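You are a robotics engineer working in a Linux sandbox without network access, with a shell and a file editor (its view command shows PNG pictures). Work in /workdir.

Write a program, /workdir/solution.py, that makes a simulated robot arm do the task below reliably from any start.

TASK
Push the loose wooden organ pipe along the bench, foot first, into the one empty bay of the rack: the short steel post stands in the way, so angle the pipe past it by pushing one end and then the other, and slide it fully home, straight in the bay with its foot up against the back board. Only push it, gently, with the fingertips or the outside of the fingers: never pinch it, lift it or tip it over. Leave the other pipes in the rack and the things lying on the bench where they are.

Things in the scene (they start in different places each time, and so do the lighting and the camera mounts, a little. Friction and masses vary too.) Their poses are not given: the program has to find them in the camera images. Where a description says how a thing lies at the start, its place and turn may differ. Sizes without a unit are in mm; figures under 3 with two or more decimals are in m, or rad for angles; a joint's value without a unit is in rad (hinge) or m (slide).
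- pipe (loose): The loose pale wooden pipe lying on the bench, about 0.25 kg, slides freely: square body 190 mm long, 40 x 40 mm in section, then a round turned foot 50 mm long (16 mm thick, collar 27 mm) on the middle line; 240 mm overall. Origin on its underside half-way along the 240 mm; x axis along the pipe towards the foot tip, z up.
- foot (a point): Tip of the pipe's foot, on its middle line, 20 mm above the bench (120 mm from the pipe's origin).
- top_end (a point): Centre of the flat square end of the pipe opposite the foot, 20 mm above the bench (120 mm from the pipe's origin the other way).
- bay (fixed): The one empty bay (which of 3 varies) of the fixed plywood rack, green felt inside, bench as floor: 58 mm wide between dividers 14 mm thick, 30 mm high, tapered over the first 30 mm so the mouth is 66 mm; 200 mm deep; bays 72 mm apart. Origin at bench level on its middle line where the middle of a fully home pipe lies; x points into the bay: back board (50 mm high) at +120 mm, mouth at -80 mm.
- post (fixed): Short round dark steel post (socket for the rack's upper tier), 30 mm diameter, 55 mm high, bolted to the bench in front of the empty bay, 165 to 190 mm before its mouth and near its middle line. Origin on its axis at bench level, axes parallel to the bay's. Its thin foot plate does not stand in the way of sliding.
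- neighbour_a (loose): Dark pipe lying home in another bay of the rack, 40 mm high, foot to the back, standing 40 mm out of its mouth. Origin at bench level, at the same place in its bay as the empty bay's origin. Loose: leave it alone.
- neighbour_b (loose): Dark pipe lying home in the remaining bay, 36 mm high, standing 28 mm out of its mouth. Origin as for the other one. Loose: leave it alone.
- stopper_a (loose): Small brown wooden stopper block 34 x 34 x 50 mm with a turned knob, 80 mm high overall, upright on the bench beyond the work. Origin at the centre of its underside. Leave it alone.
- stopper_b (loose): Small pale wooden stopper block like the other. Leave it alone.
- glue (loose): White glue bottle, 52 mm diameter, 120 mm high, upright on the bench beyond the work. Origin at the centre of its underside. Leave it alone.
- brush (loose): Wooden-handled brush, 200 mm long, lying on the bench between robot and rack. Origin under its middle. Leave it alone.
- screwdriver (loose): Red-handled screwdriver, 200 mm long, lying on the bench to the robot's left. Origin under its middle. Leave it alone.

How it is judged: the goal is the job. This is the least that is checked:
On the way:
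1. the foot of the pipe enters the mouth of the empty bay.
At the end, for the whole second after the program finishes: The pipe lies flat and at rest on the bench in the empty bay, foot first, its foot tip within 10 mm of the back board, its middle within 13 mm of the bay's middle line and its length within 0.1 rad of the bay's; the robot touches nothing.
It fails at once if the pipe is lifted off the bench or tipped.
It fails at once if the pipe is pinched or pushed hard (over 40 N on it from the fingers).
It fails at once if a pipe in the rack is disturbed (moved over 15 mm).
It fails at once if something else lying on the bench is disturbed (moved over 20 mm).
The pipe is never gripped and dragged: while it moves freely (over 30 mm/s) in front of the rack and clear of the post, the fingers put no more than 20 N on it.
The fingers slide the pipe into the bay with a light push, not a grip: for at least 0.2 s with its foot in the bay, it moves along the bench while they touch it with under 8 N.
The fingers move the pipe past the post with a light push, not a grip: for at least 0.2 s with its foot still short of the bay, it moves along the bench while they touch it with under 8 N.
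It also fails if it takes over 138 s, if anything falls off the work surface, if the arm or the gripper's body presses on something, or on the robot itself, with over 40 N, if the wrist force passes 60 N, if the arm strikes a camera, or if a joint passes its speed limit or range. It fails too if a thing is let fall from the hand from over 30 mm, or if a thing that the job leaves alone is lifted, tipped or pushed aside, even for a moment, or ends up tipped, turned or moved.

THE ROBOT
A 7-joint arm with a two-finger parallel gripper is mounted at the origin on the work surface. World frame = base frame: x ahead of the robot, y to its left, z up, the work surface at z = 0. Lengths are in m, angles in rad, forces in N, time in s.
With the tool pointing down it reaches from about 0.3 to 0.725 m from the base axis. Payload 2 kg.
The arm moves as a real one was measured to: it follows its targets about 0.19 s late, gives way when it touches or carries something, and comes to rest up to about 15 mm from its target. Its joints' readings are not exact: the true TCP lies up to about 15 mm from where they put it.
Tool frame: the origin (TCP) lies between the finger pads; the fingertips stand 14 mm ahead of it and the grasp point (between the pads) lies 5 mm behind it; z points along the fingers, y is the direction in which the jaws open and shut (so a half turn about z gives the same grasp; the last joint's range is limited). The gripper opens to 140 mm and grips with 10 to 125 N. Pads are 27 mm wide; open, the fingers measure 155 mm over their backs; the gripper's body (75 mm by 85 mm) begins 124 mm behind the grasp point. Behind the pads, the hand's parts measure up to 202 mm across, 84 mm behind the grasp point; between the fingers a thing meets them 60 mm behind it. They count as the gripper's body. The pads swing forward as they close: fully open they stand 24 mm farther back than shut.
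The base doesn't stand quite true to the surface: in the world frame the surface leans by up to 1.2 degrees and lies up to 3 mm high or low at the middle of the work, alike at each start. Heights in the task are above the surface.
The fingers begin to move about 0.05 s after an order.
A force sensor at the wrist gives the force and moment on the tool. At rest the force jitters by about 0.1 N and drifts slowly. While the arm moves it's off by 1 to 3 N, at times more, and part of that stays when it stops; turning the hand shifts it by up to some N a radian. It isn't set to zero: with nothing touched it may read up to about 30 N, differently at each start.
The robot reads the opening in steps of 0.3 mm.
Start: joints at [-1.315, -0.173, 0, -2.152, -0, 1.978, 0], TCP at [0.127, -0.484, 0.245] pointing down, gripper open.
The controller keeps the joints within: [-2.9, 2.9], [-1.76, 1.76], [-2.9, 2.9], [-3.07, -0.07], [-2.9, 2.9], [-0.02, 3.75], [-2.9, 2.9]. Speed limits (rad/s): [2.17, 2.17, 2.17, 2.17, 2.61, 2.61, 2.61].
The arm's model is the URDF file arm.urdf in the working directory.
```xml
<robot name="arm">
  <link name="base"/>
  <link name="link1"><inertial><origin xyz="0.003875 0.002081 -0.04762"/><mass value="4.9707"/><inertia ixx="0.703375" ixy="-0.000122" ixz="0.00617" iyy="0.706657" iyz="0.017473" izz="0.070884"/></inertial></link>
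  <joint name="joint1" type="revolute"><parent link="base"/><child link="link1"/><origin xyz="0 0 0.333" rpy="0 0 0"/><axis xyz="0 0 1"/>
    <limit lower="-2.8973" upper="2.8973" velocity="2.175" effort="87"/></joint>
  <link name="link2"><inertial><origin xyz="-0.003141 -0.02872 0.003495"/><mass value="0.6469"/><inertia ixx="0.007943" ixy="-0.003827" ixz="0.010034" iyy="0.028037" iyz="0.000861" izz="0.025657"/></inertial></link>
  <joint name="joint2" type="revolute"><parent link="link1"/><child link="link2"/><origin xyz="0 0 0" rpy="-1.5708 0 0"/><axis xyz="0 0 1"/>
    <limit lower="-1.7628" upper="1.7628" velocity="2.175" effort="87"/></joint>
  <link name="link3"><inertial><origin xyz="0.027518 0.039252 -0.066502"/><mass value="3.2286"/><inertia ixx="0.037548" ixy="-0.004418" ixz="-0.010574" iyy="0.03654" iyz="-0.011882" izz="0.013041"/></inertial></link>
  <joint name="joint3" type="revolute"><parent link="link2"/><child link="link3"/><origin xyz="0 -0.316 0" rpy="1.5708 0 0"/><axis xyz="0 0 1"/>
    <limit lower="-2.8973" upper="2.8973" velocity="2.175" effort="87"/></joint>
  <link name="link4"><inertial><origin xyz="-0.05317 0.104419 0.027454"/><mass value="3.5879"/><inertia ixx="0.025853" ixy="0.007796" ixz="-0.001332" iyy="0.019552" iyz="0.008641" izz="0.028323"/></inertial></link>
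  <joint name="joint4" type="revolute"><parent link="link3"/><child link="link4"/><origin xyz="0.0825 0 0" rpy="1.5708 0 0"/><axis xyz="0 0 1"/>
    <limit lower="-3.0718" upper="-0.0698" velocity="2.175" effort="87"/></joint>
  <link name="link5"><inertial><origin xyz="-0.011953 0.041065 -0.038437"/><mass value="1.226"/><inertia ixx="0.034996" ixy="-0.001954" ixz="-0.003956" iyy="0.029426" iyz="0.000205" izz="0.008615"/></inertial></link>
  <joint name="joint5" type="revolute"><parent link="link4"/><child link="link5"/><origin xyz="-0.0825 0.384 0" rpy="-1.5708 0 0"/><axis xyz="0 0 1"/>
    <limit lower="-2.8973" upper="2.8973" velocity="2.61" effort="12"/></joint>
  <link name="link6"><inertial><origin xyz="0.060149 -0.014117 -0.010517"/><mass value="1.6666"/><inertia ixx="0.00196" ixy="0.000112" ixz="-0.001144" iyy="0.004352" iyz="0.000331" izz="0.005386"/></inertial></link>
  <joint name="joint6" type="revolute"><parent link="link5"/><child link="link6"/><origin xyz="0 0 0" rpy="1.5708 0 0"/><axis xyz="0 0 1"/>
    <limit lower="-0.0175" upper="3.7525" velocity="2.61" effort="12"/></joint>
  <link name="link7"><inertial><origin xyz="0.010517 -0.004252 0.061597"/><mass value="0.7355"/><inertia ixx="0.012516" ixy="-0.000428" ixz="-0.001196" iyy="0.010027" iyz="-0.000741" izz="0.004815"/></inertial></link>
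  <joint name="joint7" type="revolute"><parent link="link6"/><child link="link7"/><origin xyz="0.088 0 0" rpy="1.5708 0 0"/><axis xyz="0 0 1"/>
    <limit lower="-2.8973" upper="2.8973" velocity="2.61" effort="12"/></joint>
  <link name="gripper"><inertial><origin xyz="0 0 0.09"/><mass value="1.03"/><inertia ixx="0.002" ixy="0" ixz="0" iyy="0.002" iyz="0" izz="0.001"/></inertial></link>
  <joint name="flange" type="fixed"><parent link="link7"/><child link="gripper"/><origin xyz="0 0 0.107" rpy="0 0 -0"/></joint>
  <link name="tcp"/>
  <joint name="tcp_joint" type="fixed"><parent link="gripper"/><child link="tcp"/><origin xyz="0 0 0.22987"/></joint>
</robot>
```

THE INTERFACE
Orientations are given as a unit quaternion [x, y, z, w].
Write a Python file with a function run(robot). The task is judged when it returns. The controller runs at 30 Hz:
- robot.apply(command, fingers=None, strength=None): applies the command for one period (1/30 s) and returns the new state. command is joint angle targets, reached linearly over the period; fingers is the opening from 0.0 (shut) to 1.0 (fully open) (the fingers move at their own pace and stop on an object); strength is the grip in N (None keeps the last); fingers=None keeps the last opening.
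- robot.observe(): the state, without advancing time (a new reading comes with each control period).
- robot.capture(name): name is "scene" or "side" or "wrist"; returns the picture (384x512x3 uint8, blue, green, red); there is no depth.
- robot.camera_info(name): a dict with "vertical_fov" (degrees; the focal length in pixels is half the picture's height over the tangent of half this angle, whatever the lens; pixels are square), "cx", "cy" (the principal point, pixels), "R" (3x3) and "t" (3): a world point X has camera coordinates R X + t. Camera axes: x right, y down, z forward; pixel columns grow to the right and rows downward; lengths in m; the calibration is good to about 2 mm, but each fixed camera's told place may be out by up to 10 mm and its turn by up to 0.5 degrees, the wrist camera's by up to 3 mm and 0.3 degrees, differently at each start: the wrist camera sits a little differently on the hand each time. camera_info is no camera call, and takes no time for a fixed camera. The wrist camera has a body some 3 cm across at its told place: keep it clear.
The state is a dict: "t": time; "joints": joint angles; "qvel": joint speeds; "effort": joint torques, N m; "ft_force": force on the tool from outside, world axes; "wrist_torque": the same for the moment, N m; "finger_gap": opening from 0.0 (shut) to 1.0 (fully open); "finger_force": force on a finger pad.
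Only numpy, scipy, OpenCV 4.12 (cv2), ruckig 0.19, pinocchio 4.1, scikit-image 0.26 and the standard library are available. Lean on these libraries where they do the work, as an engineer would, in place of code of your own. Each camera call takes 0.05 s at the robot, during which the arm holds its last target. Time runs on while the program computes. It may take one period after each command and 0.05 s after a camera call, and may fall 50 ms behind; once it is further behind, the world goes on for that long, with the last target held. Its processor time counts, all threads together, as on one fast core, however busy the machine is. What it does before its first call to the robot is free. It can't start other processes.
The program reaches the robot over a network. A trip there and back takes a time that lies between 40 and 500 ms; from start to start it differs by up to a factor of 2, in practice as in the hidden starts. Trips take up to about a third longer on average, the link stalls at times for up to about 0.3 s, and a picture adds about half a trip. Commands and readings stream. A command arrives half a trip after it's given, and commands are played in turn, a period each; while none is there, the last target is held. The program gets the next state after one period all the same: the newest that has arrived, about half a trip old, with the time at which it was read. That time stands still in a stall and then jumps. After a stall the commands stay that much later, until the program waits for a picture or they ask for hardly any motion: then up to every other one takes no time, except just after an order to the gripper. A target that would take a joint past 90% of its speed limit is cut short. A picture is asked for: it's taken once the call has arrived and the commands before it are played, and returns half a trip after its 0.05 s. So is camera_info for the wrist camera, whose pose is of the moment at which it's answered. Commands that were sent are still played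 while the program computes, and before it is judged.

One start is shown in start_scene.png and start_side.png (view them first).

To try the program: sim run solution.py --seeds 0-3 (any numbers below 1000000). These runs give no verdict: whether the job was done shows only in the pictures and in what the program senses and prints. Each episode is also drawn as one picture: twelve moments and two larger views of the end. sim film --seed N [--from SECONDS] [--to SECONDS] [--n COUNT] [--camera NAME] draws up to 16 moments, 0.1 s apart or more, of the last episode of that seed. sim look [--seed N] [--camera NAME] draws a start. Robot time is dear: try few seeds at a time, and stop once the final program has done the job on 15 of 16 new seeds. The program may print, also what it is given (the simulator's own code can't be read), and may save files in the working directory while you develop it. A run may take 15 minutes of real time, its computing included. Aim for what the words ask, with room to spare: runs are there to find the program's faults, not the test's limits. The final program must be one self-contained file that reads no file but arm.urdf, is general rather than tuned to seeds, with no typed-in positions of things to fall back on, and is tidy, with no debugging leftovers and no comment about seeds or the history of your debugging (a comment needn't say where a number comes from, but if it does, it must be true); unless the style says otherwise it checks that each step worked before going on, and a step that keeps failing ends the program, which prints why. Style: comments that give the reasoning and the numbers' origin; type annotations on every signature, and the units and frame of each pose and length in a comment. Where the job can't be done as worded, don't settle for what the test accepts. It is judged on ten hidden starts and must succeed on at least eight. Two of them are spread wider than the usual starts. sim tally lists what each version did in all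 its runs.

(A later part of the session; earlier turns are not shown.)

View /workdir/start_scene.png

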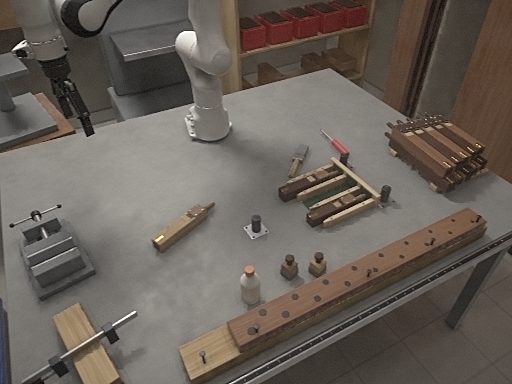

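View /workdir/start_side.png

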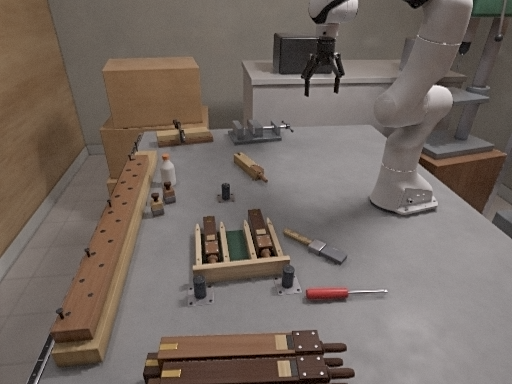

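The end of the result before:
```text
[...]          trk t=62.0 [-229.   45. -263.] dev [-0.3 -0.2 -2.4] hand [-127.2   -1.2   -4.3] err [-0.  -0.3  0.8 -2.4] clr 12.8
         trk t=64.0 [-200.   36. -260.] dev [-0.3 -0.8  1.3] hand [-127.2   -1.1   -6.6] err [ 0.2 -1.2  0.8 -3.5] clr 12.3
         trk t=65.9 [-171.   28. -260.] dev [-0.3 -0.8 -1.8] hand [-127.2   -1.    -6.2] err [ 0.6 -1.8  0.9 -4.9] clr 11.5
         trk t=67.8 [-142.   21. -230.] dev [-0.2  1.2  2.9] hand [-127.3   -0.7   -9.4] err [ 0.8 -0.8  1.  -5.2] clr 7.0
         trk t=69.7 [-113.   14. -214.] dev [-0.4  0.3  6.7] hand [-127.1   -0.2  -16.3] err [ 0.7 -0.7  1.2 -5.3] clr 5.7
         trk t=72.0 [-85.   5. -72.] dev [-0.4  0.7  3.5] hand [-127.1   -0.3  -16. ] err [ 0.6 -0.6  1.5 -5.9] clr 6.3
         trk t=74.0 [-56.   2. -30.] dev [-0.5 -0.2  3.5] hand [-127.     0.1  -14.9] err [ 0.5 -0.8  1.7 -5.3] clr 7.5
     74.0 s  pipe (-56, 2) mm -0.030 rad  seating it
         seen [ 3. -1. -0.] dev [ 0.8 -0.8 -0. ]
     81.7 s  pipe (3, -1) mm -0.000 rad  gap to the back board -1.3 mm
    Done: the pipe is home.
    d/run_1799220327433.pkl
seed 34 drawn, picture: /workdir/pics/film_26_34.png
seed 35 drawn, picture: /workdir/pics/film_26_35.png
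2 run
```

```bash
cd /workdir; cat > t9.py <<'E'
exec(open('t6.py').read().split('I=[]')[0])
import io,contextlib
pk=Grid.peak;rec=[]
def peak(s,sc):
    if s.step==.001 or s.low==Room.GRID.low:
        p=pk(s,sc);d=np.linalg.norm(s.points()[...,:2]-p,axis=-1);rec.append((round(float(sc.max()),2),round(float(sc[d>(.008 if s.step==.001 else .04)].max()),2)))
    return pk(s,sc)
Grid.peak=peak
for f in sorted(glob.glob('d/run*')):
    L=pickle.load(open(f,'rb'));rec.clear()
    with contextlib.redirect_stdout(io.StringIO()): j=Job(FA(L))
    F=np.array([s['ft_force'] for c,s in L['log']])[120:]
    print(rec,'max 0.5 s force change %.1f'%np.linalg.norm(F[15:]-F[:-15],axis=1).max())
E
python3 t9.py; cat solution.py | head -420
```

```bash
cd /workdir; tail -n +421 solution.py; awk 'length>110' solution.py | wc -l
```

```text
[(0.24, 0.06), (70.38, 37.72)] max 0.5 s force change 4.9
[(0.24, 0.06), (64.94, 38.69)] max 0.5 s force change 5.3
[(0.21, 0.05), (69.46, 32.33)] max 0.5 s force change 5.6
[(0.16, 0.05), (77.5, 40.29)] max 0.5 s force change 6.1
[(0.24, 0.05), (62.53, 32.69)] max 0.5 s force change 4.8
[(0.25, 0.06), (64.26, 35.23)] max 0.5 s force change 6.4
[(0.21, 0.05), (64.82, 31.55)] max 0.5 s force change 6.5
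[(0.27, 0.08), (64.66, 37.6)] max 0.5 s force change 6.9
[(0.17, 0.06), (52.14, 29.22)] max 0.5 s force change 5.8
[(0.24, 0.05), (67.55, 38.16)] max 0.5 s force change 6.0
[(0.21, 0.07), (71.53, 38.31)] max 0.5 s force change 5.6
[(0.17, 0.06), (52.19, 29.2)] max 0.5 s force change 5.9
[(0.25, 0.06), (72.5, 46.21)] max 0.5 s force change 5.8
[(0.18, 0.05), (72.39, 38.77)] max 0.5 s force change 5.5
[(0.16, 0.05), (77.48, 40.28)] max 0.5 s force change 5.3
[(0.2, 0.06), (50.58, 36.25)] max 0.5 s force change 6.6
[(0.17, 0.06), (79.32, 43.73)] max 0.5 s force change 5.6
[(0.17, 0.06), (52.17, 29.2)] max 0.5 s force change 6.3
"""Push a loose organ pipe past a post and home into the empty bay of a rack.

The fingers stay shut throughout and act as one blade, so nothing can be pinched.

1. Survey the bench with the wrist camera: rack, empty bay, post, pipe, clutter.
2. Nudge one end of the pipe sideways, then the other, until it lies on a slanted
   line that passes the post and leads into the bay.
3. Push its top end along that line in short strokes, looking and steering after
   each, and straighten it once the top end is past the post.
4. Seat it against the back board, withdraw and check the result.

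Units are m, rad, N and s; image positions are in pixels (column, row).
Frames: "world" is the robot's base frame. The "work" frame has z = 0 on the bench;
it starts out nearly on the world frame and becomes the empty bay's frame once that
is found (x into the bay, origin at the middle of a pipe that is home).
A planar pose is (x, y, heading). A hand pose is (x, y, fingertip height, yaw of the
tool's x axis) with the tool pointing straight at the bench.
"""
from collections.abc import Callable
from dataclasses import dataclass
from itertools import product
from typing import Any

import cv2
import numpy as np
import pinocchio as pin
from ruckig import InputParameter, Ruckig, Trajectory
from scipy.interpolate import CubicSpline
from scipy.ndimage import map_coordinates
from scipy.optimize import least_squares
from scipy.special import logsumexp

Array = np.ndarray

# Sizes from the task, m. Pipe frame: x towards the foot, origin half-way along.
TOP_END, SHOULDER, FOOT_TIP = -0.120, 0.070, 0.120
PIPE_HALF, FOOT_RADIUS = 0.020, 0.008
# Bay frame.
MOUTH, BACK_BOARD, BAY_PITCH = -0.080, 0.120, 0.072
POST_RADIUS, POST_HEIGHT = 0.015, 0.055
GLUE_RADIUS, GLUE_HEIGHT = 0.026, 0.120
# Tool frame: half sizes of the shut fingers along x and y, and their tip along z.
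BLADE_X, BLADE_Y, TIP = 0.0135, 0.0075, 0.014

PERIOD = 1 / 30
# Fingertip heights above the bench, m.
PUSH_HEIGHT = 0.012    # below the pipe's middle, so a push does not tip it
TRAVEL_HEIGHT = 0.150  # clears the tallest thing, the glue bottle
# Distance of the hand from the base axis, m. To get round the far side of the pipe it
# may go beyond the reach quoted in the task: the arm's model is fully stretched at 0.787.
REACH = (0.28, 0.775)


class Failure(Exception):
    """The job cannot go on; the message says why."""


class Setback(Exception):
    """A push did not go as planned, and is worth another look and another try."""


# ------------------------------------------------------------------------ geometry

def place(points: Array, pose: Array) -> Array:
    """Put (n, 2 or 3) local points at planar poses (..., 3); gives (..., n, 2 or 3), m."""
    x, y, heading = (np.asarray(pose)[..., i, None] for i in range(3))
    c, s = np.cos(heading), np.sin(heading)
    out = [x + c * points[:, 0] - s * points[:, 1], y + s * points[:, 0] + c * points[:, 1]]
    if points.shape[1] == 3:
        out.append(np.broadcast_to(points[:, 2], out[0].shape))
    return np.stack(out, axis=-1)


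def shifted(pose: Array, ahead: float | Array, left: float | Array = 0.0) -> Array:
    """Planar poses (..., 3) moved along their own axes by the given lengths, m."""
    c, s = np.cos(pose[..., 2]), np.sin(pose[..., 2])
    return pose + np.stack([c * ahead - s * left, s * ahead + c * left, 0 * c], axis=-1)


def relative(pose: Array, frame: Array) -> Array:
    """Planar poses (..., 3) expressed in the frame of another planar pose."""
    d = pose - frame
    c, s = np.cos(frame[2]), np.sin(frame[2])
    return np.stack([c * d[..., 0] + s * d[..., 1], c * d[..., 1] - s * d[..., 0], d[..., 2]], axis=-1)


def to_se3(pose: Array, height: float = 0.0) -> pin.SE3:
    """The rigid transform of a planar pose raised by `height`, m."""
    return pin.SE3(pin.rpy.rpyToMatrix(0, 0, pose[2]), np.array([pose[0], pose[1], height]))


def rectangle(x0: float, x1: float, y0: float, y1: float) -> Array:
    """Corners (4, 2) of an axis-parallel rectangle, m."""
    return np.array([(x0, y0), (x1, y0), (x1, y1), (x0, y1)])


def prism(outline: Array, z0: float, z1: float) -> Array:
    """Vertices (n, 3) of an outline drawn up from height z0 to z1, m."""
    return np.array([(x, y, z) for x, y in outline for z in (z0, z1)])


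def turned(x0: float, x1: float, radius: float) -> Array:
    """Vertices (n, 3) of a cylinder on the pipe's middle line, pipe frame, m."""
    angles = np.arange(12) * np.pi / 6
    return np.array([(x, radius * np.cos(a), PIPE_HALF + radius * np.sin(a))
                     for x in (x0, x1) for a in angles])


def divider(y: float) -> Array:
    """Vertices of the tapered divider whose middle is at y, rack frame, m."""
    half = [(MOUTH, 0.003), (MOUTH + 0.030, 0.007), (BACK_BOARD, 0.007)]
    return prism(np.array([(x, y + s * w) for x, w in half for s in (-1, 1)]), 0.0, 0.030)


# Convex parts of the things that are fitted to pictures.
PIPE_PARTS = [prism(rectangle(TOP_END, SHOULDER, -PIPE_HALF, PIPE_HALF), 0.0, 2 * PIPE_HALF),
              turned(SHOULDER, FOOT_TIP, FOOT_RADIUS)]
PIPE_TOP = [prism(rectangle(TOP_END, SHOULDER, -PIPE_HALF, PIPE_HALF), 2 * PIPE_HALF, 2 * PIPE_HALF)]
# The rack frame is the middle bay's. Only the back board's top shows as bare wood, as
# its face is felted; its thickness and length were measured in wrist pictures.
RACK_PARTS = [divider(k * BAY_PITCH) for k in (-1.5, -0.5, 0.5, 1.5)] + [
    prism(rectangle(BACK_BOARD, BACK_BOARD + 0.017, -0.123, 0.123), 0.049, 0.050)]


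@dataclass
class Grid:
    """A top-down raster of the work frame: rows run along x, columns along y."""
    low: tuple[float, float]   # m
    high: tuple[float, float]  # m
    step: float                # m

    def points(self, height: float = 0.0) -> Array:
        """Work-frame positions (rows, columns, 3) of the cells at a height, m."""
        x, y = (np.arange(a, b + self.step / 2, self.step) for a, b in zip(self.low, self.high))
        return np.stack(np.broadcast_arrays(x[:, None], y, height), axis=-1)

    def cells(self, points: Array) -> Array:
        """Fractional (row, column) of work-frame points (..., 2 or 3), m."""
        return (points[..., :2] - self.low) / self.step

    def draw(self, parts: list[Array]) -> Array:
        """A 0/1 raster of the footprints of convex parts given in the work frame, m."""
        raster = np.zeros(self.points().shape[:2], np.uint8)
        for part in parts:
            hull = cv2.convexHull(np.round(16 * self.cells(part)[:, ::-1]).astype(np.int32))
            cv2.fillConvexPoly(raster, hull, 1, shift=4)
        return raster

    def peak(self, score: Array) -> Array:
        """Work-frame (x, y) of the highest cell of a raster, m."""
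        return self.low + self.step * np.array(np.unravel_index(score.argmax(), score.shape))


# -------------------------------------------------------------------------- vision

IMAGE_SHAPE = (384, 512)
# Where the shut fingers show in the wrist picture, traced with a margin for the mount.
HAND_OUTLINE = np.array([(269, 206), (299, 206), (314, 240), (345, 243), (512, 356), (512, 384),
                         (100, 384), (243, 245), (265, 240)], np.int32)
IN_SIGHT = cv2.fillPoly(np.pad(np.ones(np.subtract(IMAGE_SHAPE, 6), np.float32), 3), [HAND_OUTLINE], 0)


class View:
    """A wrist picture with its camera's pose in the work frame."""

    def __init__(self, image: Array, camera: pin.SE3, info: dict[str, Any]) -> None:
        self.camera = camera
        self.focal = IMAGE_SHAPE[0] / 2 / np.tan(np.radians(info["vertical_fov"]) / 2)
        self.centre = np.array([info["cx"], info["cy"]])
        blue, green, red = cv2.split(image.astype(np.float32))
        # The bench is grey, so colour differences ignore its shadows and glare. It fills
        # most of the picture, so the median is the tint of the light.
        self.yellow, self.warm, self.red = (
            c - np.median(c[::4, ::4]) for c in (np.minimum(red, green) - blue, red - blue, red - green))
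        self.grey = (blue + green + red) / 3

    def project(self, points: Array) -> Array:
        """Pixels (..., 2) of work-frame points (..., 3), m."""
        local = (points - self.camera.translation) @ self.camera.rotation
        return self.centre + self.focal * local[..., :2] / local[..., 2:]

    def sample(self, channel: Array, points: Array) -> Array:
        """A channel at work-frame points (rows, columns, 3); NaN where out of sight."""
        pixels = self.project(points).astype(np.float32)
        seen = cv2.remap(IN_SIGHT, pixels, None, cv2.INTER_NEAREST) > 0
        return np.where(seen, cv2.remap(channel, pixels, None, cv2.INTER_LINEAR), np.nan)


def mosaic(views: list[View], channel: Callable[[View], Array], points: Array) -> tuple[Array, Array]:
    """Mean of a channel at work-frame points over the views that see each, and their count."""
    stack = np.array([view.sample(channel(view), points) for view in views])
    count = np.isfinite(stack).sum(axis=0)
    return (np.nansum(stack, axis=0) / np.maximum(count, 1)).astype(np.float32), count


def match_shape(views: list[View], parts: list[Array], grid: Grid, headings: Array,
                allowed: Array | float = 1.0) -> Array:
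    """Rough planar pose (work frame) of a pale wooden shape, among the allowed cells."""
    wood = mosaic(views, lambda v: np.clip(v.yellow / 25, 0, 1), grid.points(0.030))[0]
    stamp = Grid((-0.2, -0.2), (0.2, 0.2), grid.step)
    best_score, best_pose = -np.inf, np.zeros(3)
    for heading in headings:
        shape = stamp.draw([place(part, np.array([0, 0, heading])) for part in parts]).astype(np.float32)
        # A negative rim makes broad boards score nothing.
        rim = cv2.dilate(shape, np.ones((7, 7))) - shape
        score = allowed * cv2.filter2D(wood, -1, shape / shape.sum() - rim / rim.sum())
        if score.max() > best_score:
            best_score, best_pose = score.max(), np.r_[grid.peak(score), heading]
    return best_pose


def outline_samples(view: View, parts: list[Array], pose: Array,
                    others: list[Array]) -> tuple[Array, Array]:
    """Points (n, 3; model frame, m) on a model's free outline, and its normals in the picture.

    `others` are work-frame parts that hide the outline or blur into it.
    """
    hulls = [view.project(place(part, pose)).astype(np.float32) for part in parts]
    points, normals = [], []
    for part, pixels in zip(parts, hulls):
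        order = cv2.convexHull(pixels, returnPoints=False)[:, 0]
        for a, b in zip(order, np.roll(order, -1)):
            along = pixels[b] - pixels[a]
            length = np.linalg.norm(along)
            for share in np.arange(1.5, length - 1, 3) / max(length, 1):
                points.append(part[a] + share * (part[b] - part[a]))
                normals.append((along[1] / length, -along[0] / length))
    points, normals = np.array(points), np.array(normals)
    free = IN_SIGHT.copy()
    for pixels in hulls + [view.project(part) for part in others]:
        cv2.fillConvexPoly(free, cv2.convexHull(np.round(pixels).astype(np.int32)), 0)
    pixels = view.project(place(points, pose))
    keep = np.ones(len(points), bool)
    for mask, offset in ((IN_SIGHT, -2), (free, 3), (free, 5)):
        keep &= map_coordinates(mask, (pixels + offset * normals).T[::-1], order=0) > 0
    return points[keep], normals[keep]


def find_edges(view: View, pixels: Array, normals: Array, radius: int) -> tuple[Array, Array]:
    """Where wood ends along each normal within `radius` pixels, and how surely (0 to 1)."""
    offsets = np.arange(-radius - 1.5, radius + 1.6, 0.25)
    probes = (pixels[:, None] + offsets[:, None] * normals[:, None]).T[::-1]
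    profile = map_coordinates(view.yellow, probes, order=1, mode="nearest")
    fall = profile[:-12] - profile[12:]
    best = fall.argmax(axis=0)
    # Grain and noise make falls of some 3 grey levels; an edge in good light, 10 or more.
    sureness = np.clip((fall.max(axis=0) - 3) / 7, 0, 1) * (best > 0) * (best < len(fall) - 1)
    return pixels + offsets[6 + best, None] * normals, sureness


def fit_outline(views: list[View], models: list[list[Array]], guess: Array, radii: tuple[int, ...],
                others: list[Array], above: float = -1.0) -> tuple[Array, float]:
    """Planar pose (work frame) that lays the outlines of a thing's models on the edges of wood.

    Edges are sought within each of the `radii` (pixels) in turn, and only `above` a height
    (m). Also gives the share of the outline in sight that agrees within 2 pixels. A weak
    pull towards the guess settles whatever the part in sight leaves open.
    """
    pose, agreement = guess, 0.0
    for radius in radii:
        matches, expected = [], 0
        for view, parts in product(views, models):
            points, normals = outline_samples(view, parts, pose, others)
            points, normals = (a[points[:, 2] > above] for a in (points, normals))
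            edges, sureness = find_edges(view, view.project(place(points, pose)), normals, radius)
            matches.append((view, *(a[sureness > 0] for a in (points, normals, edges, sureness))))
            expected += len(points)
        weights = np.concatenate([match[-1] for match in matches])
        if len(weights) < 10:
            return guess, 0.0

        def misfit(trial: Array) -> Array:
            """Weighted distances (pixels) from outline to edges, then the pull to the guess."""
            gaps = [((v.project(place(p, trial)) - e) * n).sum(axis=1) for v, p, n, e, _ in matches]
            return np.r_[weights * np.concatenate(gaps), (trial - guess) / (0.002, 0.002, 0.02)]

        fit = least_squares(misfit, pose, loss="soft_l1", x_scale=(0.001, 0.001, 0.01), ftol=1e-4)
        pose, agreement = fit.x, (np.abs(fit.fun[:-3]) < 2 * weights).sum() / expected
    return pose, agreement


def find_rack(views: list[View]) -> Array:
    """Planar pose (work frame) of the rack's middle bay, searched for over the arm's reach."""
    grid = Grid((0.2, -0.6), (0.9, 0.6), 0.005)
    rough = match_shape(views, RACK_PARTS, grid, np.arange(-np.pi, np.pi, 0.06))
    return refine_rack(views, rough)


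def refine_rack(views: list[View], guess: Array) -> Array:
    """Planar pose (work frame) of the rack's middle bay, from a guess within a few mm."""
    # The dividers' feet lie in shadow or behind the pipes, so only top edges are used.
    pose, agreement = fit_outline(views, [RACK_PARTS], guess, (6, 4, 3), [], above=0.029)
    if agreement < 0.5:
        raise Failure(f"cannot find the rack (only {agreement:.0%} of its outline fits)")
    return pose


def find_empty_bay(views: list[View], rack: Array) -> float:
    """Offset (m) of the empty bay along the rack's y axis: it shows green, the others brown."""
    offsets = BAY_PITCH * np.array([-1, 0, 1])
    strips = np.array([place(np.array([(x, y, 0.015) for x in np.linspace(-0.05, 0.05, 20)]), rack)
                       for y in offsets])
    redness = mosaic(views, lambda v: v.red, strips)[0].mean(axis=1)
    emptiest, runner_up = np.sort(redness)[:2]
    if emptiest > 0 or runner_up - emptiest < 8:
        raise Failure(f"cannot tell which bay is empty (redness {redness.round()})")
    return offsets[redness.argmin()]


def find_post(views: list[View]) -> Array:
    """Bay-frame (x, y) of the post, m, from the rims of its top and of its foot plate.

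    Steel shows lighter or darker than the bench as the light falls, so only the strength
    of the edges is used.
    """
    plate_half = 0.030  # measured in wrist pictures
    grid = Grid((MOUTH - 0.245, -0.08), (MOUTH - 0.110, 0.08), 0.001)
    stamp = Grid((-0.035, -0.035), (0.035, 0.035), grid.step).points()[..., :2]

    def edge_strength(view: View) -> Array:
        slopes = [cv2.Sobel(np.log(view.grey + 10), -1, *order) for order in ((1, 0), (0, 1))]
        return np.tanh(cv2.magnitude(*slopes))

    score = 0.0
    for height, off_rim in ((POST_HEIGHT, np.linalg.norm(stamp, axis=-1) - POST_RADIUS),
                            (0.001, np.abs(stamp).max(axis=-1) - plate_half)):
        rim, around = (np.exp(-(off_rim / width) ** 2) for width in (0.001, 0.004))
        edges = mosaic(views, edge_strength, grid.points(height))[0]
        score = score + cv2.filter2D(edges, -1, rim / rim.sum() - around / around.sum())
    # The task puts it 165 to 190 mm before the mouth, near the middle line; allow for more.
    x, y, _ = np.moveaxis(grid.points(), -1, 0)
    score = score * (np.abs(x - (MOUTH - 0.178)) < 0.032) * (np.abs(y) < 0.045)
    if score.max() < 0.08:
        raise Failure(f"cannot find the post (edge contrast {score.max():.2f})")
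    return grid.peak(score)


def find_pipe(views: list[View], others: list[Array], base: Array) -> Array:
    """Planar pose (bay frame) of the pipe, in front of the rack and in reach of the base (x, y), m."""
    grid = Grid((-0.92, -0.48), (0.0, 0.48), 0.004)
    cells = grid.points()[..., :2]
    allowed = (cells[..., 0] < MOUTH - 0.08) & (np.linalg.norm(cells - base, axis=-1) < REACH[1])
    rough = match_shape(views, PIPE_PARTS, grid, np.arange(-1.6, 1.6, 0.06), allowed)
    pose, agreement = fit_outline(views, [PIPE_PARTS], rough, (8, 5, 3), others)
    if agreement < 0.6:
        raise Failure(f"cannot find the pipe (only {agreement:.0%} of its outline fits)")
    return pose


def find_clutter(views: list[View], grid: Grid, known: list[Array]) -> Array:
    """A 0/1 raster (bay frame) of the things on the bench other than the known footprints."""
    taken = np.zeros(grid.points().shape[:2], bool)
    # A place is taken if it looks coloured in every view that sees it: at the height of
    # the tools' handles, or at that of the stopper blocks' tops.
    for height in (0.010, 0.045):
        share, _ = mosaic(views, lambda v: np.float32(v.warm > 14), grid.points(height))
        taken |= share > 0.8
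    # Parallax and blur smear the known things a little beyond their footprints.
    taken &= cv2.distanceTransform(1 - grid.draw(known), cv2.DIST_L2, 5) * grid.step > 0.018
    clutter = cv2.morphologyEx(taken.astype(np.uint8), cv2.MORPH_OPEN, np.ones((2, 2)))
    # The white bottle hardly shows on the grey bench, but its bright orange cap does.
    orange, count = mosaic(views, lambda v: np.minimum(v.red, 3 * v.yellow),
                           grid.points(GLUE_HEIGHT - 0.005))
    orange = cv2.blur(orange * (count >= 2), (3, 3))
    if orange.max() > 45:
        clutter[np.linalg.norm(grid.points()[..., :2] - grid.peak(orange), axis=-1) < GLUE_RADIUS] = 1
    return clutter


# ------------------------------------------------------------------------ planning

# Pushed sideways near one end, the pipe turns about a point near the other end of its
# body. For each end: that pivot, as measured in trial pushes, and the places to push at,
# best first (pipe x, m).
PIVOTS = {"foot": -0.093, "top": 0.043}
PUSH_SPOTS = {"foot": (0.052, 0.030), "top": (-0.102, -0.080)}
# Pushed from behind, it runs like a cart whose fixed axle is here (pipe x, m).
AXLE = 0.040
STANDOFF = 0.010   # m between fingers and pipe while the hand comes down
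PATH_STEP = 0.010  # m between the poses of a steered path

# Loose things must not be touched and are less exactly placed, so they are given a berth, m.
CLUTTER_MARGIN, NEIGHBOUR_MARGIN = 0.008, 0.003

# Discs (x, y, radius; m) that cover the pipe (pipe frame) and the hand (tool frame).
PIPE_DISCS = np.array(
    [(x, 0, PIPE_HALF) for x in np.linspace(TOP_END + PIPE_HALF, SHOULDER - PIPE_HALF, 16)]
    + [(x, y, 0) for x in (TOP_END, SHOULDER) for y in (-PIPE_HALF, PIPE_HALF)]
    + [(x, 0, FOOT_RADIUS) for x in np.linspace(SHOULDER, FOOT_TIP - FOOT_RADIUS, 5)])
BLADE_DISCS = np.array([(x, 0, 0.011) for x in (-0.006, 0.006)])
# The pipe with the blade against its top end, pipe frame.
PUSHED_DISCS = np.vstack([PIPE_DISCS, BLADE_DISCS[:, [1, 0, 2]] + (TOP_END - BLADE_Y, 0, 0)])
# The knuckles pass over the post and the rack, but not over the stoppers or the bottle.
KNUCKLE_DISCS = np.array([(0, y, 0.018) for y in (-0.02, 0, 0.02)])


def hand_at(pipe: Array, ahead: float | Array, left: float | Array = 0.0) -> Array:
    """Planar hand poses (..., 3) at a place (m) in the frame of the pipe's poses.

    The blade always stands square across the pipe, with the camera on the pipe's left.
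    """
    return shifted(pipe, ahead, left) - (0, 0, np.pi / 2)


class Room:
    """Clearances (m, negative on overlap) from everything but the pipe, in the bay frame."""

    GRID = Grid((-0.96, -0.48), (0.16, 0.48), 0.001)

    def __init__(self, dividers: list[Array], neighbours: list[Array], post: Array,
                 clutter: Array, base: Array) -> None:
        """Parts' vertices, the post's and the robot base's (x, y) in m, and a clutter raster."""
        self.base = base
        to_post = np.linalg.norm(self.GRID.points()[..., :2] - post, axis=-1) - POST_RADIUS
        self.to_clutter = self.distance(cv2.resize(clutter, to_post.shape[::-1])) - CLUTTER_MARGIN
        self.to_any = np.minimum.reduce([to_post, self.distance(self.GRID.draw(dividers)), self.to_clutter,
                                         self.distance(self.GRID.draw(neighbours)) - NEIGHBOUR_MARGIN])

    def distance(self, raster: Array) -> Array:
        """Signed distance (m) from each cell to the marked ones."""
```

```text
        outside, inside = (cv2.distanceTransform(r, cv2.DIST_L2, cv2.DIST_MASK_PRECISE)
                           for r in (1 - raster, raster))
        return (outside - inside) * self.GRID.step

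    def gaps(self, field: Array, discs: Array, poses: Array) -> Array:
        """Clearance (..., discs) of each disc at planar poses (..., 3)."""
        cells = np.moveaxis(self.GRID.cells(place(discs[:, :2], poses)), -1, 0)
        return map_coordinates(field, cells, order=1, mode="nearest") - discs[:, 2]

    def for_pipe(self, poses: Array) -> Array:
        """Clearance (...) of the pipe at planar poses (..., 3)."""
        return self.gaps(self.to_any, PIPE_DISCS, poses).min(axis=-1)

    def for_hand(self, poses: Array) -> Array:
        """Clearance (...) of the lowered hand at planar poses (..., 3), reach included."""
        radius = np.linalg.norm(poses[..., :2] - self.base, axis=-1)
        return np.minimum.reduce([self.gaps(self.to_any, BLADE_DISCS, poses).min(axis=-1),
                                  self.gaps(self.to_clutter, KNUCKLE_DISCS, poses).min(axis=-1),
                                  radius - REACH[0], REACH[1] - radius])


@dataclass
class Lane:
    """A slanted way into the bay, on one side of the post."""
    line: Array       # a planar pose on it, pointing along it, bay frame
    clearance: float  # the least on the best run from the post to home, m


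def find_lanes(room: Room, post: Array) -> list[Lane]:
    """The usable lanes to the left and right of the post at bay-frame (x, y), m.

    A lane crosses the middle line 25 mm inside the mouth and leaves 12 mm between pipe and
    post, which shares the room about evenly between post, dividers and neighbours.
    """
    through = np.array([MOUTH + 0.025, 0.0])
    dx, dy = through - post
    slant = np.arcsin((POST_RADIUS + PIPE_HALF + 0.012) / np.hypot(dx, dy))
    lines = [np.r_[through, np.arctan2(dy, dx) + side * slant] for side in (-1, 1)]
    lanes = [Lane(line, room_to_steer(room, shifted(line, -dx), line)) for line in lines]
    # Past the margin and the blur of the outlines, the pipe would shove something aside.
    lanes = [lane for lane in lanes if lane.clearance > -CLUTTER_MARGIN - 0.005]
    if not lanes:
        raise Failure("something lies in the way on both sides of the post")
    return lanes


def crowding(clearance: Array) -> Array:
    """Cost, in pushes, of a clearance (m): nothing from 10 mm up, barred below 1 mm."""
    return np.where(clearance < 0.001, np.inf, (np.maximum(0.010 - clearance, 0) / 0.004) ** 2)


def swing(pipe: Array, end: str, turn: Array) -> Array:
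    """Poses (..., 15, 3) the pipe passes as one end is pushed until it has turned by `turn`, rad."""
    headings = np.asarray(turn)[..., None, None] * np.linspace(0, 1, 15)[:, None] * (0, 0, 1)
    return shifted(shifted(pipe, PIVOTS[end])[..., None, :] + headings, -PIVOTS[end])


def nudge_path(poses: Array, end: str, spot: float, turn: Array) -> Array:
    """Planar hand poses (..., 16, 3) that swing the pipe through `poses`, from standing off."""
    side = np.sign(turn)[..., None] * (1 if end == "top" else -1)
    start = hand_at(poses[..., :1, :], spot, side * (PIPE_HALF + BLADE_X + STANDOFF))
    return np.concatenate([start, hand_at(poses, spot, side * (PIPE_HALF + BLADE_X))], axis=-2)


@dataclass
class Nudge:
    """A sideways push on one end of the pipe."""
    end: str     # "foot" or "top"
    spot: float  # where along the pipe, pipe x, m
    turn: float  # rad, anticlockwise seen from above


def rate_nudges(room: Room, pipes: Array, end: str, turns: Array) -> tuple[Array, Array, Array]:
    """For n nudges from poses (n, 3): the poses after, their costs, and the best spots (m)."""
    poses = swing(pipes, end, turns)
    clearance = room.for_pipe(poses)
    # A pipe that starts close to something is not to blame, so long as it gets no closer.
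    allowance = np.maximum(0.008 - clearance[:, 0], 0)
    by_spot = np.array([0.3 * rank + crowding(room.for_hand(nudge_path(poses, end, spot, turns)).min(axis=1))
                        for rank, spot in enumerate(PUSH_SPOTS[end])])
    cost = 1 + np.abs(turns) + crowding(clearance.min(axis=1) + allowance) + by_spot.min(axis=0)
    # The pivot is only good to a few percent, and the wrist must be able to follow round.
    cost[(np.abs(turns) > 1.1) | (np.abs(poses[:, -1, 2]) > 1.5)] = np.inf
    cost[np.abs(turns) < 0.02] = 0.0  # about 3 mm at the pushed end: left out
    return poses[:, -1], cost, np.array(PUSH_SPOTS[end])[by_spot.argmin(axis=0)]


def turn_onto(line: Array, pipes: Array, end: str) -> Array:
    """Turns (n,), rad, that bring the pushed end's own pivot onto the line."""
    other = "top" if end == "foot" else "foot"
    fixed = relative(shifted(pipes, PIVOTS[end]), line)
    return np.arcsin(np.clip(fixed[:, 1] / (PIVOTS[end] - PIVOTS[other]), -1, 1)) - fixed[:, 2]


def plan_nudges(room: Room, lanes: list[Lane], pipe: Array) -> tuple[list[Nudge] | None, Lane]:
    """The cheapest nudges (None if all are barred) that lay the pipe in a lane, and that lane.

    Two nudges, one at each end, reach a line exactly. Up to three coarse ones are tried
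    ahead of them, for when the way is long or something stands in it.
    """
    coarse = np.array([-1.0, -0.7, -0.4, -0.15, 0.15, 0.4, 0.7, 1.0])
    best: tuple[float, list[Nudge] | None, Lane] = (np.inf, None, lanes[0])
    for ends in (("foot", "top"), ("top", "foot")):
        pipes, costs, plans = pipe[None], np.zeros(1), [[]]
        for depth in range(4):
            first, second = ends if depth % 2 == 0 else ends[::-1]
            for lane in lanes:
                # A lane with 3 mm to spare instead of 6 is as bad as one more push.
                after, total, steps = pipes, costs + (max(0.006 - lane.clearance, 0) / 0.003) ** 2, []
                for end in (first, second):
                    turns = turn_onto(lane.line, after, end)
                    after, cost, spots = rate_nudges(room, after, end, turns)
                    total = total + cost
                    steps.append((end, spots, turns, cost))
                total = total + run_in_cost(room, after, lane.line)
                i = total.argmin()
                if total[i] < best[0]:
                    last = [Nudge(end, spots[i], turns[i]) for end, spots, turns, cost in steps if cost[i] > 0]
                    best = (total[i], plans[i] + last, lane)
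            parents, turns = np.repeat(np.arange(len(pipes)), len(coarse)), np.tile(coarse, len(pipes))
            pipes, cost, spots = rate_nudges(room, pipes[parents], first, turns)
            costs = costs[parents] + cost
            keep = np.flatnonzero(costs + 1 < best[0])
            if not len(keep):
                break
            plans = [plans[parents[i]] + [Nudge(first, spots[i], turns[i])] for i in keep]
            pipes, costs = pipes[keep], costs[keep]
    return best[1], best[2]


def run_in_cost(room: Room, pipes: Array, line: Array) -> Array:
    """Cost (n,) of pushing from poses (n, 3) on the line until the middle is about at the post."""
    distance = np.maximum(-relative(pipes, line)[:, 0] - 0.200, 0)
    shares = np.linspace(0, 1, 8)
    poses = shifted(np.repeat(pipes[:, None], len(shares), axis=1), distance[:, None] * shares)
    hands = hand_at(poses, TOP_END - BLADE_Y - STANDOFF)
    return crowding(np.minimum(room.for_pipe(poses), room.for_hand(hands)).min(axis=1))


def steer(room: Room, pipe: Array, line: Array) -> Array:
    """Bay-frame poses (n, 3), PATH_STEP apart, of a smooth and roomy run from here to home."""
    axle = shifted(pipe, AXLE)
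    count = max(round(np.hypot(AXLE - axle[0], axle[1]) / PATH_STEP), 2)
    knots = np.linspace(0, count, count // 4 + 2)
    spread = np.array([np.interp(np.arange(count + 1), knots, unit) for unit in np.eye(len(knots))])

    def roll_out(headings: Array) -> Array:
        """The pipe's poses (m, count + 1, 3) for m sets of headings at the knots after the first."""
        heading = np.c_[np.full(len(headings), pipe[2]), headings] @ spread
        mean = (heading[:, 1:] + heading[:, :-1]) / 2
        moves = np.pad(PATH_STEP * np.stack([np.cos(mean), np.sin(mean)], axis=-1), ((0, 0), (1, 0), (0, 0)))
        return shifted(np.dstack([axle[:2] + moves.cumsum(axis=1), heading]), -AXLE)

    def faults(headings: Array) -> Array:
        """Crowding, bends and the miss at home, weighted so that crowding counts most."""
        poses = roll_out(headings)
        soft_least = -0.002 * logsumexp(-room.gaps(room.to_any, PUSHED_DISCS, poses) / 0.002, axis=-1)
        return np.c_[(np.maximum(0.014 - soft_least, 0) / 0.008) ** 2,
                     0.25 * np.diff(poses[..., 2]) / PATH_STEP,
                     poses[:, -1, 1] / 0.003, poses[:, -1, 2] / 0.015]

    def slopes(headings: Array) -> Array:
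        """The faults' Jacobian by forward differences, all in one batch."""
        batch = faults(headings + 0.001 * np.eye(len(headings) + 1, len(headings), -1))
        return (batch[1:] - batch[0]).T / 0.001

    start = np.where(axle[0] + knots[1:] * PATH_STEP < line[0], line[2], 0.0)
    fit = least_squares(lambda h: faults(h[None])[0], start, slopes, x_scale=0.05, ftol=1e-3, max_nfev=25)
    return roll_out(fit.x[None])[0]


def room_to_steer(room: Room, pipe: Array, line: Array) -> float:
    """Least clearance (m) of pipe and hand when the pipe is steered home from a bay-frame pose."""
    path = steer(room, pipe, line)
    return min(room.for_pipe(path).min(), room.for_hand(hand_at(path, TOP_END - BLADE_Y)).min())


# ----------------------------------------------------------------------------- arm

# Calibration, from one joint fit to wrist pictures of the rack and the pipe in six starts
# and five touches of the bench: what to add to the joints' readings (rad), the camera's
# shift from its told place (tool frame, m), and the bench's plane (world frame).
JOINT_OFFSETS = np.array([0.0, -7.0, 6.8, -8.5, 13.4, -16.1, -12.0]) * 1e-3
CAMERA_SHIFT = np.array([-0.0023, 0.0, 0.0])
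BENCH = pin.SE3(pin.rpy.rpyToMatrix(-0.0042, -0.0254, 0.0), np.array([0.0, 0.0, -0.0118]))

# The arm follows its targets like a spring and damper at the flange plus one in each
# joint (N/m, N m/rad; N s/m, N m s/rad). These usual impedance gains for such an arm
# agree with its logged torques, and the dry friction and sag (N m) are read off those logs.
FLANGE_STIFFNESS, JOINT_STIFFNESS = np.diag([400] * 3 + [15] * 3), np.diag([40, 30, 50, 25, 35, 25, 10])
FLANGE_DAMPING, JOINT_DAMPING = np.diag([37] * 3 + [2] * 3), np.diag([4, 6, 5, 5, 3, 2, 1])
FRICTION = np.array([0.72, 1.05, 0.50, 1.00, 0.40, 0.60, 0.39])
SAG = np.array([0.05, -0.80, 0.0, 0.35, 0.0, -0.03, 0.0])

FAST, SLOW, CREEP = (0.35, 0.8), (0.05, 0.25), (0.012, 0.1)  # top speed m/s, acceleration m/s^2
JOINT_SPEED = 1.1  # rad/s, half the lowest limit
TOOL_DOWN = pin.SE3(np.diag([1.0, -1.0, -1.0]), np.zeros(3))
TOOL_TO_TIP = pin.SE3(np.eye(3), np.array([0.0, 0.0, TIP]))


class Arm:
    """Moves the shut fingers along paths in the work frame, and takes wrist pictures."""

    def __init__(self, robot: Any) -> None:
        self.model = pin.buildModelFromUrdf("arm.urdf")
        self.data = self.model.createData()
        self.tcp, self.flange = self.model.getFrameId("tcp"), self.model.getFrameId("gripper")
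        self.robot = robot
        self.frame = BENCH  # the work frame in the world
        self.lens = robot.camera_info("wrist")
        self.state = robot.observe()
        readings = np.array(self.state["joints"])
        told = pin.SE3(np.array(self.lens["R"]), np.array(self.lens["t"])).inverse()
        self.mount = self.tool(readings).actInv(told)  # the camera in the tool frame
        self.mount.translation += CAMERA_SHIFT
        self.joints = readings + JOINT_OFFSETS  # where the joints are meant to be, rad
        self.sliding = np.zeros(7)              # share of each joint's friction taken up, -1 to 1
        self.pose = self.hand_pose(self.joints)

    def tool(self, joints: Array) -> pin.SE3:
        """The tool frame in the world at the given joint angles, rad."""
        pin.framesForwardKinematics(self.model, self.data, joints)
        return self.data.oMf[self.tcp].copy()

    def hand_pose(self, joints: Array) -> Array:
        """The hand pose (work frame) at the given joint angles, rad."""
        tip = self.frame.actInv(self.tool(joints) * TOOL_TO_TIP)
        # Yaw runs from -3/2 pi to pi/2, which is centred on its value beside a pipe in the bay.
        return np.r_[tip.translation, np.arctan2(tip.rotation[0, 0], -tip.rotation[1, 0]) - np.pi / 2]

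    def jacobian(self, joints: Array, frame: int) -> Array:
        """The 6 x 7 Jacobian of a frame of the model, world axes."""
        return pin.computeFrameJacobian(self.model, self.data, joints, frame, pin.LOCAL_WORLD_ALIGNED)

    def impedance(self, joints: Array) -> tuple[Array, Array]:
        """The stiffness and damping (7 x 7) with which the joints follow their targets."""
        jac = self.jacobian(joints, self.flange)
        return jac.T @ FLANGE_STIFFNESS @ jac + JOINT_STIFFNESS, jac.T @ FLANGE_DAMPING @ jac + JOINT_DAMPING

    def solve(self, pose: Array, near: Array) -> Array:
        """Joint angles (rad) for a hand pose, from close ones; joint 3 is kept at zero."""
        goal = self.frame * to_se3(pose[[0, 1, 3]], pose[2]) * TOOL_DOWN * TOOL_TO_TIP.inverse()
        joints, free = near.copy(), np.arange(7) != 2
        joints[2] = JOINT_OFFSETS[2]
        for _ in range(10):
            tool = self.tool(joints)
            error = np.r_[goal.translation - tool.translation, pin.log3(goal.rotation @ tool.rotation.T)]
            if np.abs(error).max() < 1e-6 and (joints > self.model.lowerPositionLimit + 0.1).all() \
                    and (joints < self.model.upperPositionLimit - 0.1).all():
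                return joints
            joints[free] += np.linalg.solve(self.jacobian(joints, self.tcp)[:, free], error)
        raise Failure(f"the arm cannot reach {goal.translation.round(3)}")

    def command(self, speed: Array, acceleration: Array) -> Array:
        """The target that makes the soft, sticky arm actually follow `self.joints`."""
        stiffness, damping = self.impedance(self.joints)
        torque = (SAG + FRICTION * self.sliding + damping @ speed
                  + pin.crba(self.model, self.data, self.joints) @ acceleration)
        return self.joints - JOINT_OFFSETS + np.linalg.solve(stiffness, torque)

    def hold(self, periods: int) -> None:
        """Keep still for some control periods."""
        for _ in range(periods):
            self.state = self.robot.apply(self.command(np.zeros(7), np.zeros(7)), fingers=0.0)

    def route(self, poses: Array, speed: float, acceleration: float) -> tuple[Array, Array]:
        """Hand poses and joint angles, a period apart, of a smooth move through hand poses."""
        poses = np.vstack([self.pose, poses])
        # A radian of yaw is given as long as 0.2 m of travel.
< truncated lines 270-306 >
...    self.state = self.robot.observe()
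        joints = self.state["joints"] + JOINT_OFFSETS
        spring = self.impedance(joints)[0] @ (self.joints - joints)
        self.sliding = np.clip(self.sliding + spring / FRICTION, -1, 1)
        self.joints, self.pose = joints, self.hand_pose(joints)
        return View(image, self.frame.actInv(self.tool(joints) * self.mount), self.lens)

    def move_frame(self, origin: Array, views: list[View]) -> None:
        """Put the work frame at a planar pose in the present one, and carry the views along."""
        self.frame = self.frame * to_se3(origin)
        self.pose = self.hand_pose(self.joints)
        for view in views:
            view.camera = to_se3(origin).actInv(view.camera)

    def base(self) -> Array:
        """Work-frame (x, y) of the robot's base, m."""
        return self.frame.inverse().translation[:2]


def timetable(length: float, speed: float, acceleration: float) -> Array:
    """Distance gone (m) at each period of a jerk-limited move from rest to rest."""
    move, trajectory = InputParameter(1), Trajectory(1)
    move.current_position, move.target_position = [0.0], [length]
    move.max_velocity, move.max_acceleration, move.max_jerk = [speed], [acceleration], [6 * acceleration]
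    Ruckig(1).calculate(move, trajectory)
    times = np.linspace(0, trajectory.duration, int(trajectory.duration / PERIOD) + 3)
    return np.array([trajectory.at_time(t)[0][0] for t in times])


# ----------------------------------------------------------------------------- job

# Hand poses (first work frame) from which the camera covers the reach in front of the
# robot. They differ in both x and y, so that what the fingers hide in one shows in others.
SURVEY_POSES = np.array([(0.52, -0.28, 0.30, 0), (0.66, -0.20, 0.26, 0), (0.68, 0.0, 0.26, 0),
                         (0.66, 0.18, 0.26, 0), (0.52, 0.05, 0.30, 0)])
# Sliding the pipe takes 1 to 2 N and the sensor errs by 3 N or more on the move, so a
# change this large (N) means that something is in the way.
BLOCKED_FORCE = 10.0
SEAT_FORCE = 5.0    # N, against the back board
SEAT_FROM = -0.060  # m; from this bay x on, the dividers hold the body and it needs no steering
MAX_SETBACKS = 4
MOST_MISS = np.array([0.002, 0.002, 0.002, 0.01])  # m and rad; more is not the arm's own error
# The latest times (s) to lower the hand and to begin a stroke, and still end within 138 s.
LAST_START, LAST_STROKE = 120.0, 126.0


def at_height(poses: Array, height: float) -> Array:
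    """Hand poses (..., 4) from planar ones (..., 3) and a fingertip height, m."""
    return np.insert(poses, 2, height, axis=-1)


class Job:
    """What is known of the scene, in the bay frame, and the steps of the task."""

    def __init__(self, arm: Arm) -> None:
        """Survey the bench and make the empty bay's frame the work frame."""
        self.arm = arm
        views = []
        for pose in SURVEY_POSES:
            arm.follow(pose, FAST)
            views.append(arm.look())
        rack = find_rack(views)
        offset = find_empty_bay(views, rack)
        arm.move_frame(shifted(rack, 0, offset), views)
        # The mouth and the post matter to the millimetre, so take a closer look at them.
        self.rack = np.array([0.0, -offset, 0.0])
        views.append(self.look_down(np.array([MOUTH, -offset / 2, 0.0])))
        arm.move_frame(shifted(refine_rack(views, self.rack), 0, offset), views)

        rack_parts = [place(part, self.rack) for part in RACK_PARTS]
        neighbours = [place(PIPE_PARTS[0], shifted(self.rack, 0, y))
                      for y in BAY_PITCH * np.array([-1, 0, 1]) if y != offset]
        self.others = rack_parts + neighbours
        self.post = find_post(views)
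        self.pipe = find_pipe(views, self.others, arm.base())
        known = [np.vstack(rack_parts), *neighbours, *(place(part, self.pipe) for part in PIPE_PARTS)]
        clutter = find_clutter(views, Grid(Room.GRID.low, Room.GRID.high, 0.004), known)
        self.room = Room(rack_parts[:-1], neighbours, self.post, clutter, arm.base())
        self.lanes = find_lanes(self.room, self.post)
        self.lane = self.lanes[0]  # the one in use is chosen along with the nudges
        self.blind_looks = 0       # looks in a row that missed the pipe
        self.miss = np.zeros(4)    # hand pose reached less that aimed for, in the last stroke
        self.report(f"post at {np.round(1000 * self.post)} mm, "
                    f"room in the lanes {np.round([1000 * lane.clearance for lane in self.lanes])} mm")

    def report(self, text: str) -> None:
        """Print a line of progress with the pipe's pose in the bay frame."""
        x, y, heading = self.pipe
        print(f"{self.arm.state['t']:5.1f} s  pipe ({1000 * x:.0f}, {1000 * y:.0f}) mm {heading:+.3f} rad  {text}")

    def look_down(self, target: Array) -> View:
        """A picture from travel height, with a planar pose (work frame) lying across it."""
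        self.arm.rise()
        # This puts the camera over the target, and the fingers out of the way.
        hand = hand_at(target, 0.015, -0.065)
        outward = hand[:2] - self.arm.base()
        radius = np.linalg.norm(outward)
        hand[:2] += outward * (np.clip(radius, REACH[0], REACH[1] - 0.05) / radius - 1)
        self.arm.follow(at_height(hand, TRAVEL_HEIGHT), FAST)
        return self.arm.look()

    def find_pipe_again(self) -> View:
        """Look at the whole pipe from above and update its pose; gives the picture."""
        view = self.look_down(self.pipe)
        # Among the rack's other edges, a wide search would latch on to the wrong ones.
        radii = (7, 4, 3) if self.entering() else (16, 8, 4, 3)
        pose, agreement = fit_outline([view], [PIPE_PARTS], self.pipe, radii, self.others)
        self.pipe = pose if agreement > 0.6 else find_pipe([view], self.others, self.arm.base())
        return view

    def lower(self, hand: Array) -> None:
        """Bring the fingers down to pushing height at a planar hand pose (bay frame)."""
        self.arm.follow(at_height(hand, TRAVEL_HEIGHT), FAST)
        self.arm.follow(at_height(hand, POST_HEIGHT + 0.010), FAST)
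        if not self.arm.follow(at_height(hand, PUSH_HEIGHT), (0.08, 0.4), BLOCKED_FORCE):
            raise Setback("the fingers landed on something")

    def back_off(self, direction: Array) -> None:
        """Part from the pipe along a bay-frame (x, y) direction, so that rising does not rub it."""
        self.arm.follow(self.arm.pose + np.r_[STANDOFF * direction / np.linalg.norm(direction), 0, 0], SLOW)

    def nudge(self, nudge: Nudge) -> None:
        """Swing one end of the pipe sideways, and check that it went."""
        self.report(f"pushing the {nudge.end} end round by {nudge.turn:+.2f} rad")
        before, poses = self.pipe, swing(self.pipe, nudge.end, np.array(nudge.turn))
        hands = nudge_path(poses, nudge.end, nudge.spot, np.array(nudge.turn))
        self.lower(hands[0])
        free = self.arm.follow(at_height(hands[1:], PUSH_HEIGHT), SLOW, BLOCKED_FORCE)
        self.pipe = poses[np.abs(hands[1:, 2] - self.arm.pose[3]).argmin()]
        self.back_off(hands[-2, :2] - hands[-1, :2])
        if not free:
            raise Setback("the pipe would not swing")
        self.find_pipe_again()
        if abs(self.pipe[2] - before[2]) < abs(nudge.turn) / 4:
            raise Setback("the pipe hardly turned")

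    def entering(self) -> bool:
        """Whether the foot is in the bay, or before its mouth and between the neighbours."""
        x, y, _ = shifted(self.pipe, FOOT_TIP)
        return x > MOUTH - 0.040 and abs(y) < BAY_PITCH / 2

    def needs_nudge(self) -> Nudge | None:
        """Choose the lane, and give the next nudge, or None once steering can do the rest."""
        if self.entering():
            return None
        nudges, self.lane = plan_nudges(self.room, self.lanes, self.pipe)
        if nudges is None or len(nudges) > 2:
            # The direct nudges may be blocked though the pipe lies near enough to be steered.
            for lane in self.lanes:
                _, left, heading = relative(shifted(self.pipe, AXLE), lane.line)
                if (abs(left) < 0.04 and abs(heading) < 0.45
                        and room_to_steer(self.room, self.pipe, lane.line) > 0.003):
                    self.lane = lane
                    return None
        if nudges is None:
            raise Failure("there is no room to angle the pipe past the post")
        # Both ends must be within about 9 mm of the line, or 5 mm where the way in is tight.
        tolerance = 0.065 if room_to_steer(self.room, self.pipe, self.lane.line) > 0.005 else 0.035
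        return nudges[0] if any(abs(nudge.turn) > tolerance for nudge in nudges) else None

    def slide_in(self) -> None:
        """Push the top end, stroke by stroke, until the pipe is seated."""
        self.report("sliding it in")
        # On a second try the post may stand close behind the pipe: then stand off less.
        starts = [hand_at(self.pipe, TOP_END - BLADE_Y - gap) for gap in (STANDOFF, STANDOFF / 2)]
        starts = [start for start in starts if self.room.for_hand(start) > 0]
        if not starts:
            raise Failure("there is no room for the fingers behind the pipe")
        self.lower(starts[0])
        self.blind_looks, self.miss = 0, np.zeros(4)
        try:
            self.track(self.arm.look())
            while self.pipe[0] < SEAT_FROM:
                self.stroke()
            self.seat()
        finally:
            self.back_off(-np.array([np.cos(self.pipe[2]), np.sin(self.pipe[2])]))

    def track(self, view: View) -> None:
        """Update the pipe's pose from a picture taken at pushing height."""
        # The camera sees one side of the pipe. When that is lit its lower edge shows, and
        # when it is in shadow its upper edge does, so only half the outline may be found.
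        pose, agreement = fit_outline([view], [PIPE_PARTS, PIPE_TOP], self.pipe, (5, 4, 3), self.others)
        # A partial fit is believed only if it is close to where the blade must have left it.
        if agreement > (0.25 if abs(pose[2] - self.pipe[2]) < 0.025 else 0.7):
            self.pipe, self.blind_looks = pose, 0
            return
        # A stroke ends within about 2 mm of its plan, so two may be made unseen.
        self.blind_looks += 1
        if self.blind_looks > 2 and self.pipe[0] < SEAT_FROM:
            raise Setback("lost sight of the pipe")

    def hands_along(self, path: Array) -> Array:
        """Hand poses (n, 4) that carry the pipe along planar poses (n, 3), as it is now touched."""
        _, left, skew = relative(self.arm.pose[[0, 1, 3]], self.pipe) + (0, 0, np.pi / 2)
        # The flat of the blade only keeps the pipe straight while it spans the middle line.
        if abs(left) > 0.009:
            raise Setback("the fingers have slipped off centre")
        # A slight skew is as likely the camera's error, and squaring it up would turn the pipe.
        hands = hand_at(path, TOP_END - BLADE_Y, left) + (0, 0, np.clip(skew, -0.012, 0.012))
        # The arm misses each stroke's end by much the same, so aim off by the last miss.
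        return at_height(hands, PUSH_HEIGHT) - np.outer(np.arange(1, len(path) + 1) / len(path), self.miss)

    def stroke(self) -> None:
        """Push a little way along the best path from here, then look again."""
        if self.arm.state["t"] > LAST_STROKE:
            raise Failure("out of time")
        path = steer(self.room, self.pipe, self.lane.line)
        # Brushing the post or a divider does no harm, and the loose things have their berth.
        if not self.entering() and self.room.for_pipe(path).min() < min(self.lane.clearance, 0) - 0.003:
            raise Setback("the pipe has strayed from its line")
        # Strokes of 80 mm in the open, 50 mm along the post and 30 mm into the bay.
        steps = np.interp(shifted(self.pipe, FOOT_TIP)[0], (-0.40, -0.25, -0.15), (8, 5, 3))
        path = path[1:1 + round(steps)]
        hands = self.hands_along(path)
        free = self.arm.follow(hands, SLOW, BLOCKED_FORCE)
        view = self.arm.look()
        miss = self.arm.pose - hands[-1]
        self.miss = np.clip(miss, -MOST_MISS, MOST_MISS)
        shortfall = TOP_END - BLADE_Y - relative(self.arm.pose[[0, 1, 3]], path[-1])[0]
        self.pipe = shifted(path[-1], -shortfall)
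        # The arm gives about 2 mm per newton, so it falls well short when the pipe sticks.
        if not free or shortfall > 0.009:
            raise Setback("the pipe has stuck")
        self.track(view)

    def seat(self) -> None:
        """Push on, straight in the bay, until the foot meets the back board."""
        self.report("seating it")
        # As near the middle line as anything lying beside the mouth allows.
        left = steer(self.room, self.pipe, self.lane.line)[-1, 1]
        nearly, beyond = (self.hands_along(np.array([(x, left, 0.0)])) for x in (-0.005, 0.010))
        free = self.arm.follow(nearly, SLOW, BLOCKED_FORCE)
        if free:
            # Aiming 10 mm too far loads the soft arm with only about 5 N.
            self.arm.follow(beyond, CREEP, SEAT_FORCE)
        self.arm.look()
        self.pipe = np.array([self.arm.pose[0] + BLADE_Y - TOP_END, left, 0.0])
        if not free:
            raise Setback("the pipe has stuck in the bay")

    def is_home(self) -> bool:
        """Whether a fresh picture shows the pipe home, measured against the rack in that picture."""
        view = self.find_pipe_again()
        bay = shifted(refine_rack([view], self.rack), 0, -self.rack[1])
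        x, y, heading = relative(self.pipe, bay)
        self.report(f"gap to the back board {-1000 * x:.1f} mm")
        return x > -0.004 and abs(y) < 0.010 and abs(heading) < 0.06

    def carry_out(self) -> None:
        """Look, choose a push and make it, until the pipe is home."""
        setbacks = 0
        self.find_pipe_again()
        while self.arm.state["t"] < LAST_START:
            try:
                if nudge := self.needs_nudge():
                    self.nudge(nudge)
                    continue
                self.slide_in()
                if self.is_home():
                    return
                raise Setback("the pipe is not fully home")
            except Setback as setback:
                setbacks += 1
                if setbacks > MAX_SETBACKS:
                    raise Failure(f"too many setbacks, the last: {setback}") from setback
                self.report(f"setback: {setback}")
                self.find_pipe_again()
        raise Failure("out of time")


def run(robot: Any) -> None:
    """Do the job, or say why not; either way the hand ends up clear of everything."""
    arm = Arm(robot)
    try:
        Job(arm).carry_out()
        print("Done: the pipe is home.")
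    except Failure as failure:
        print(f"Stopped: {failure}.")
    arm.rise()
    arm.hold(10)
4
```

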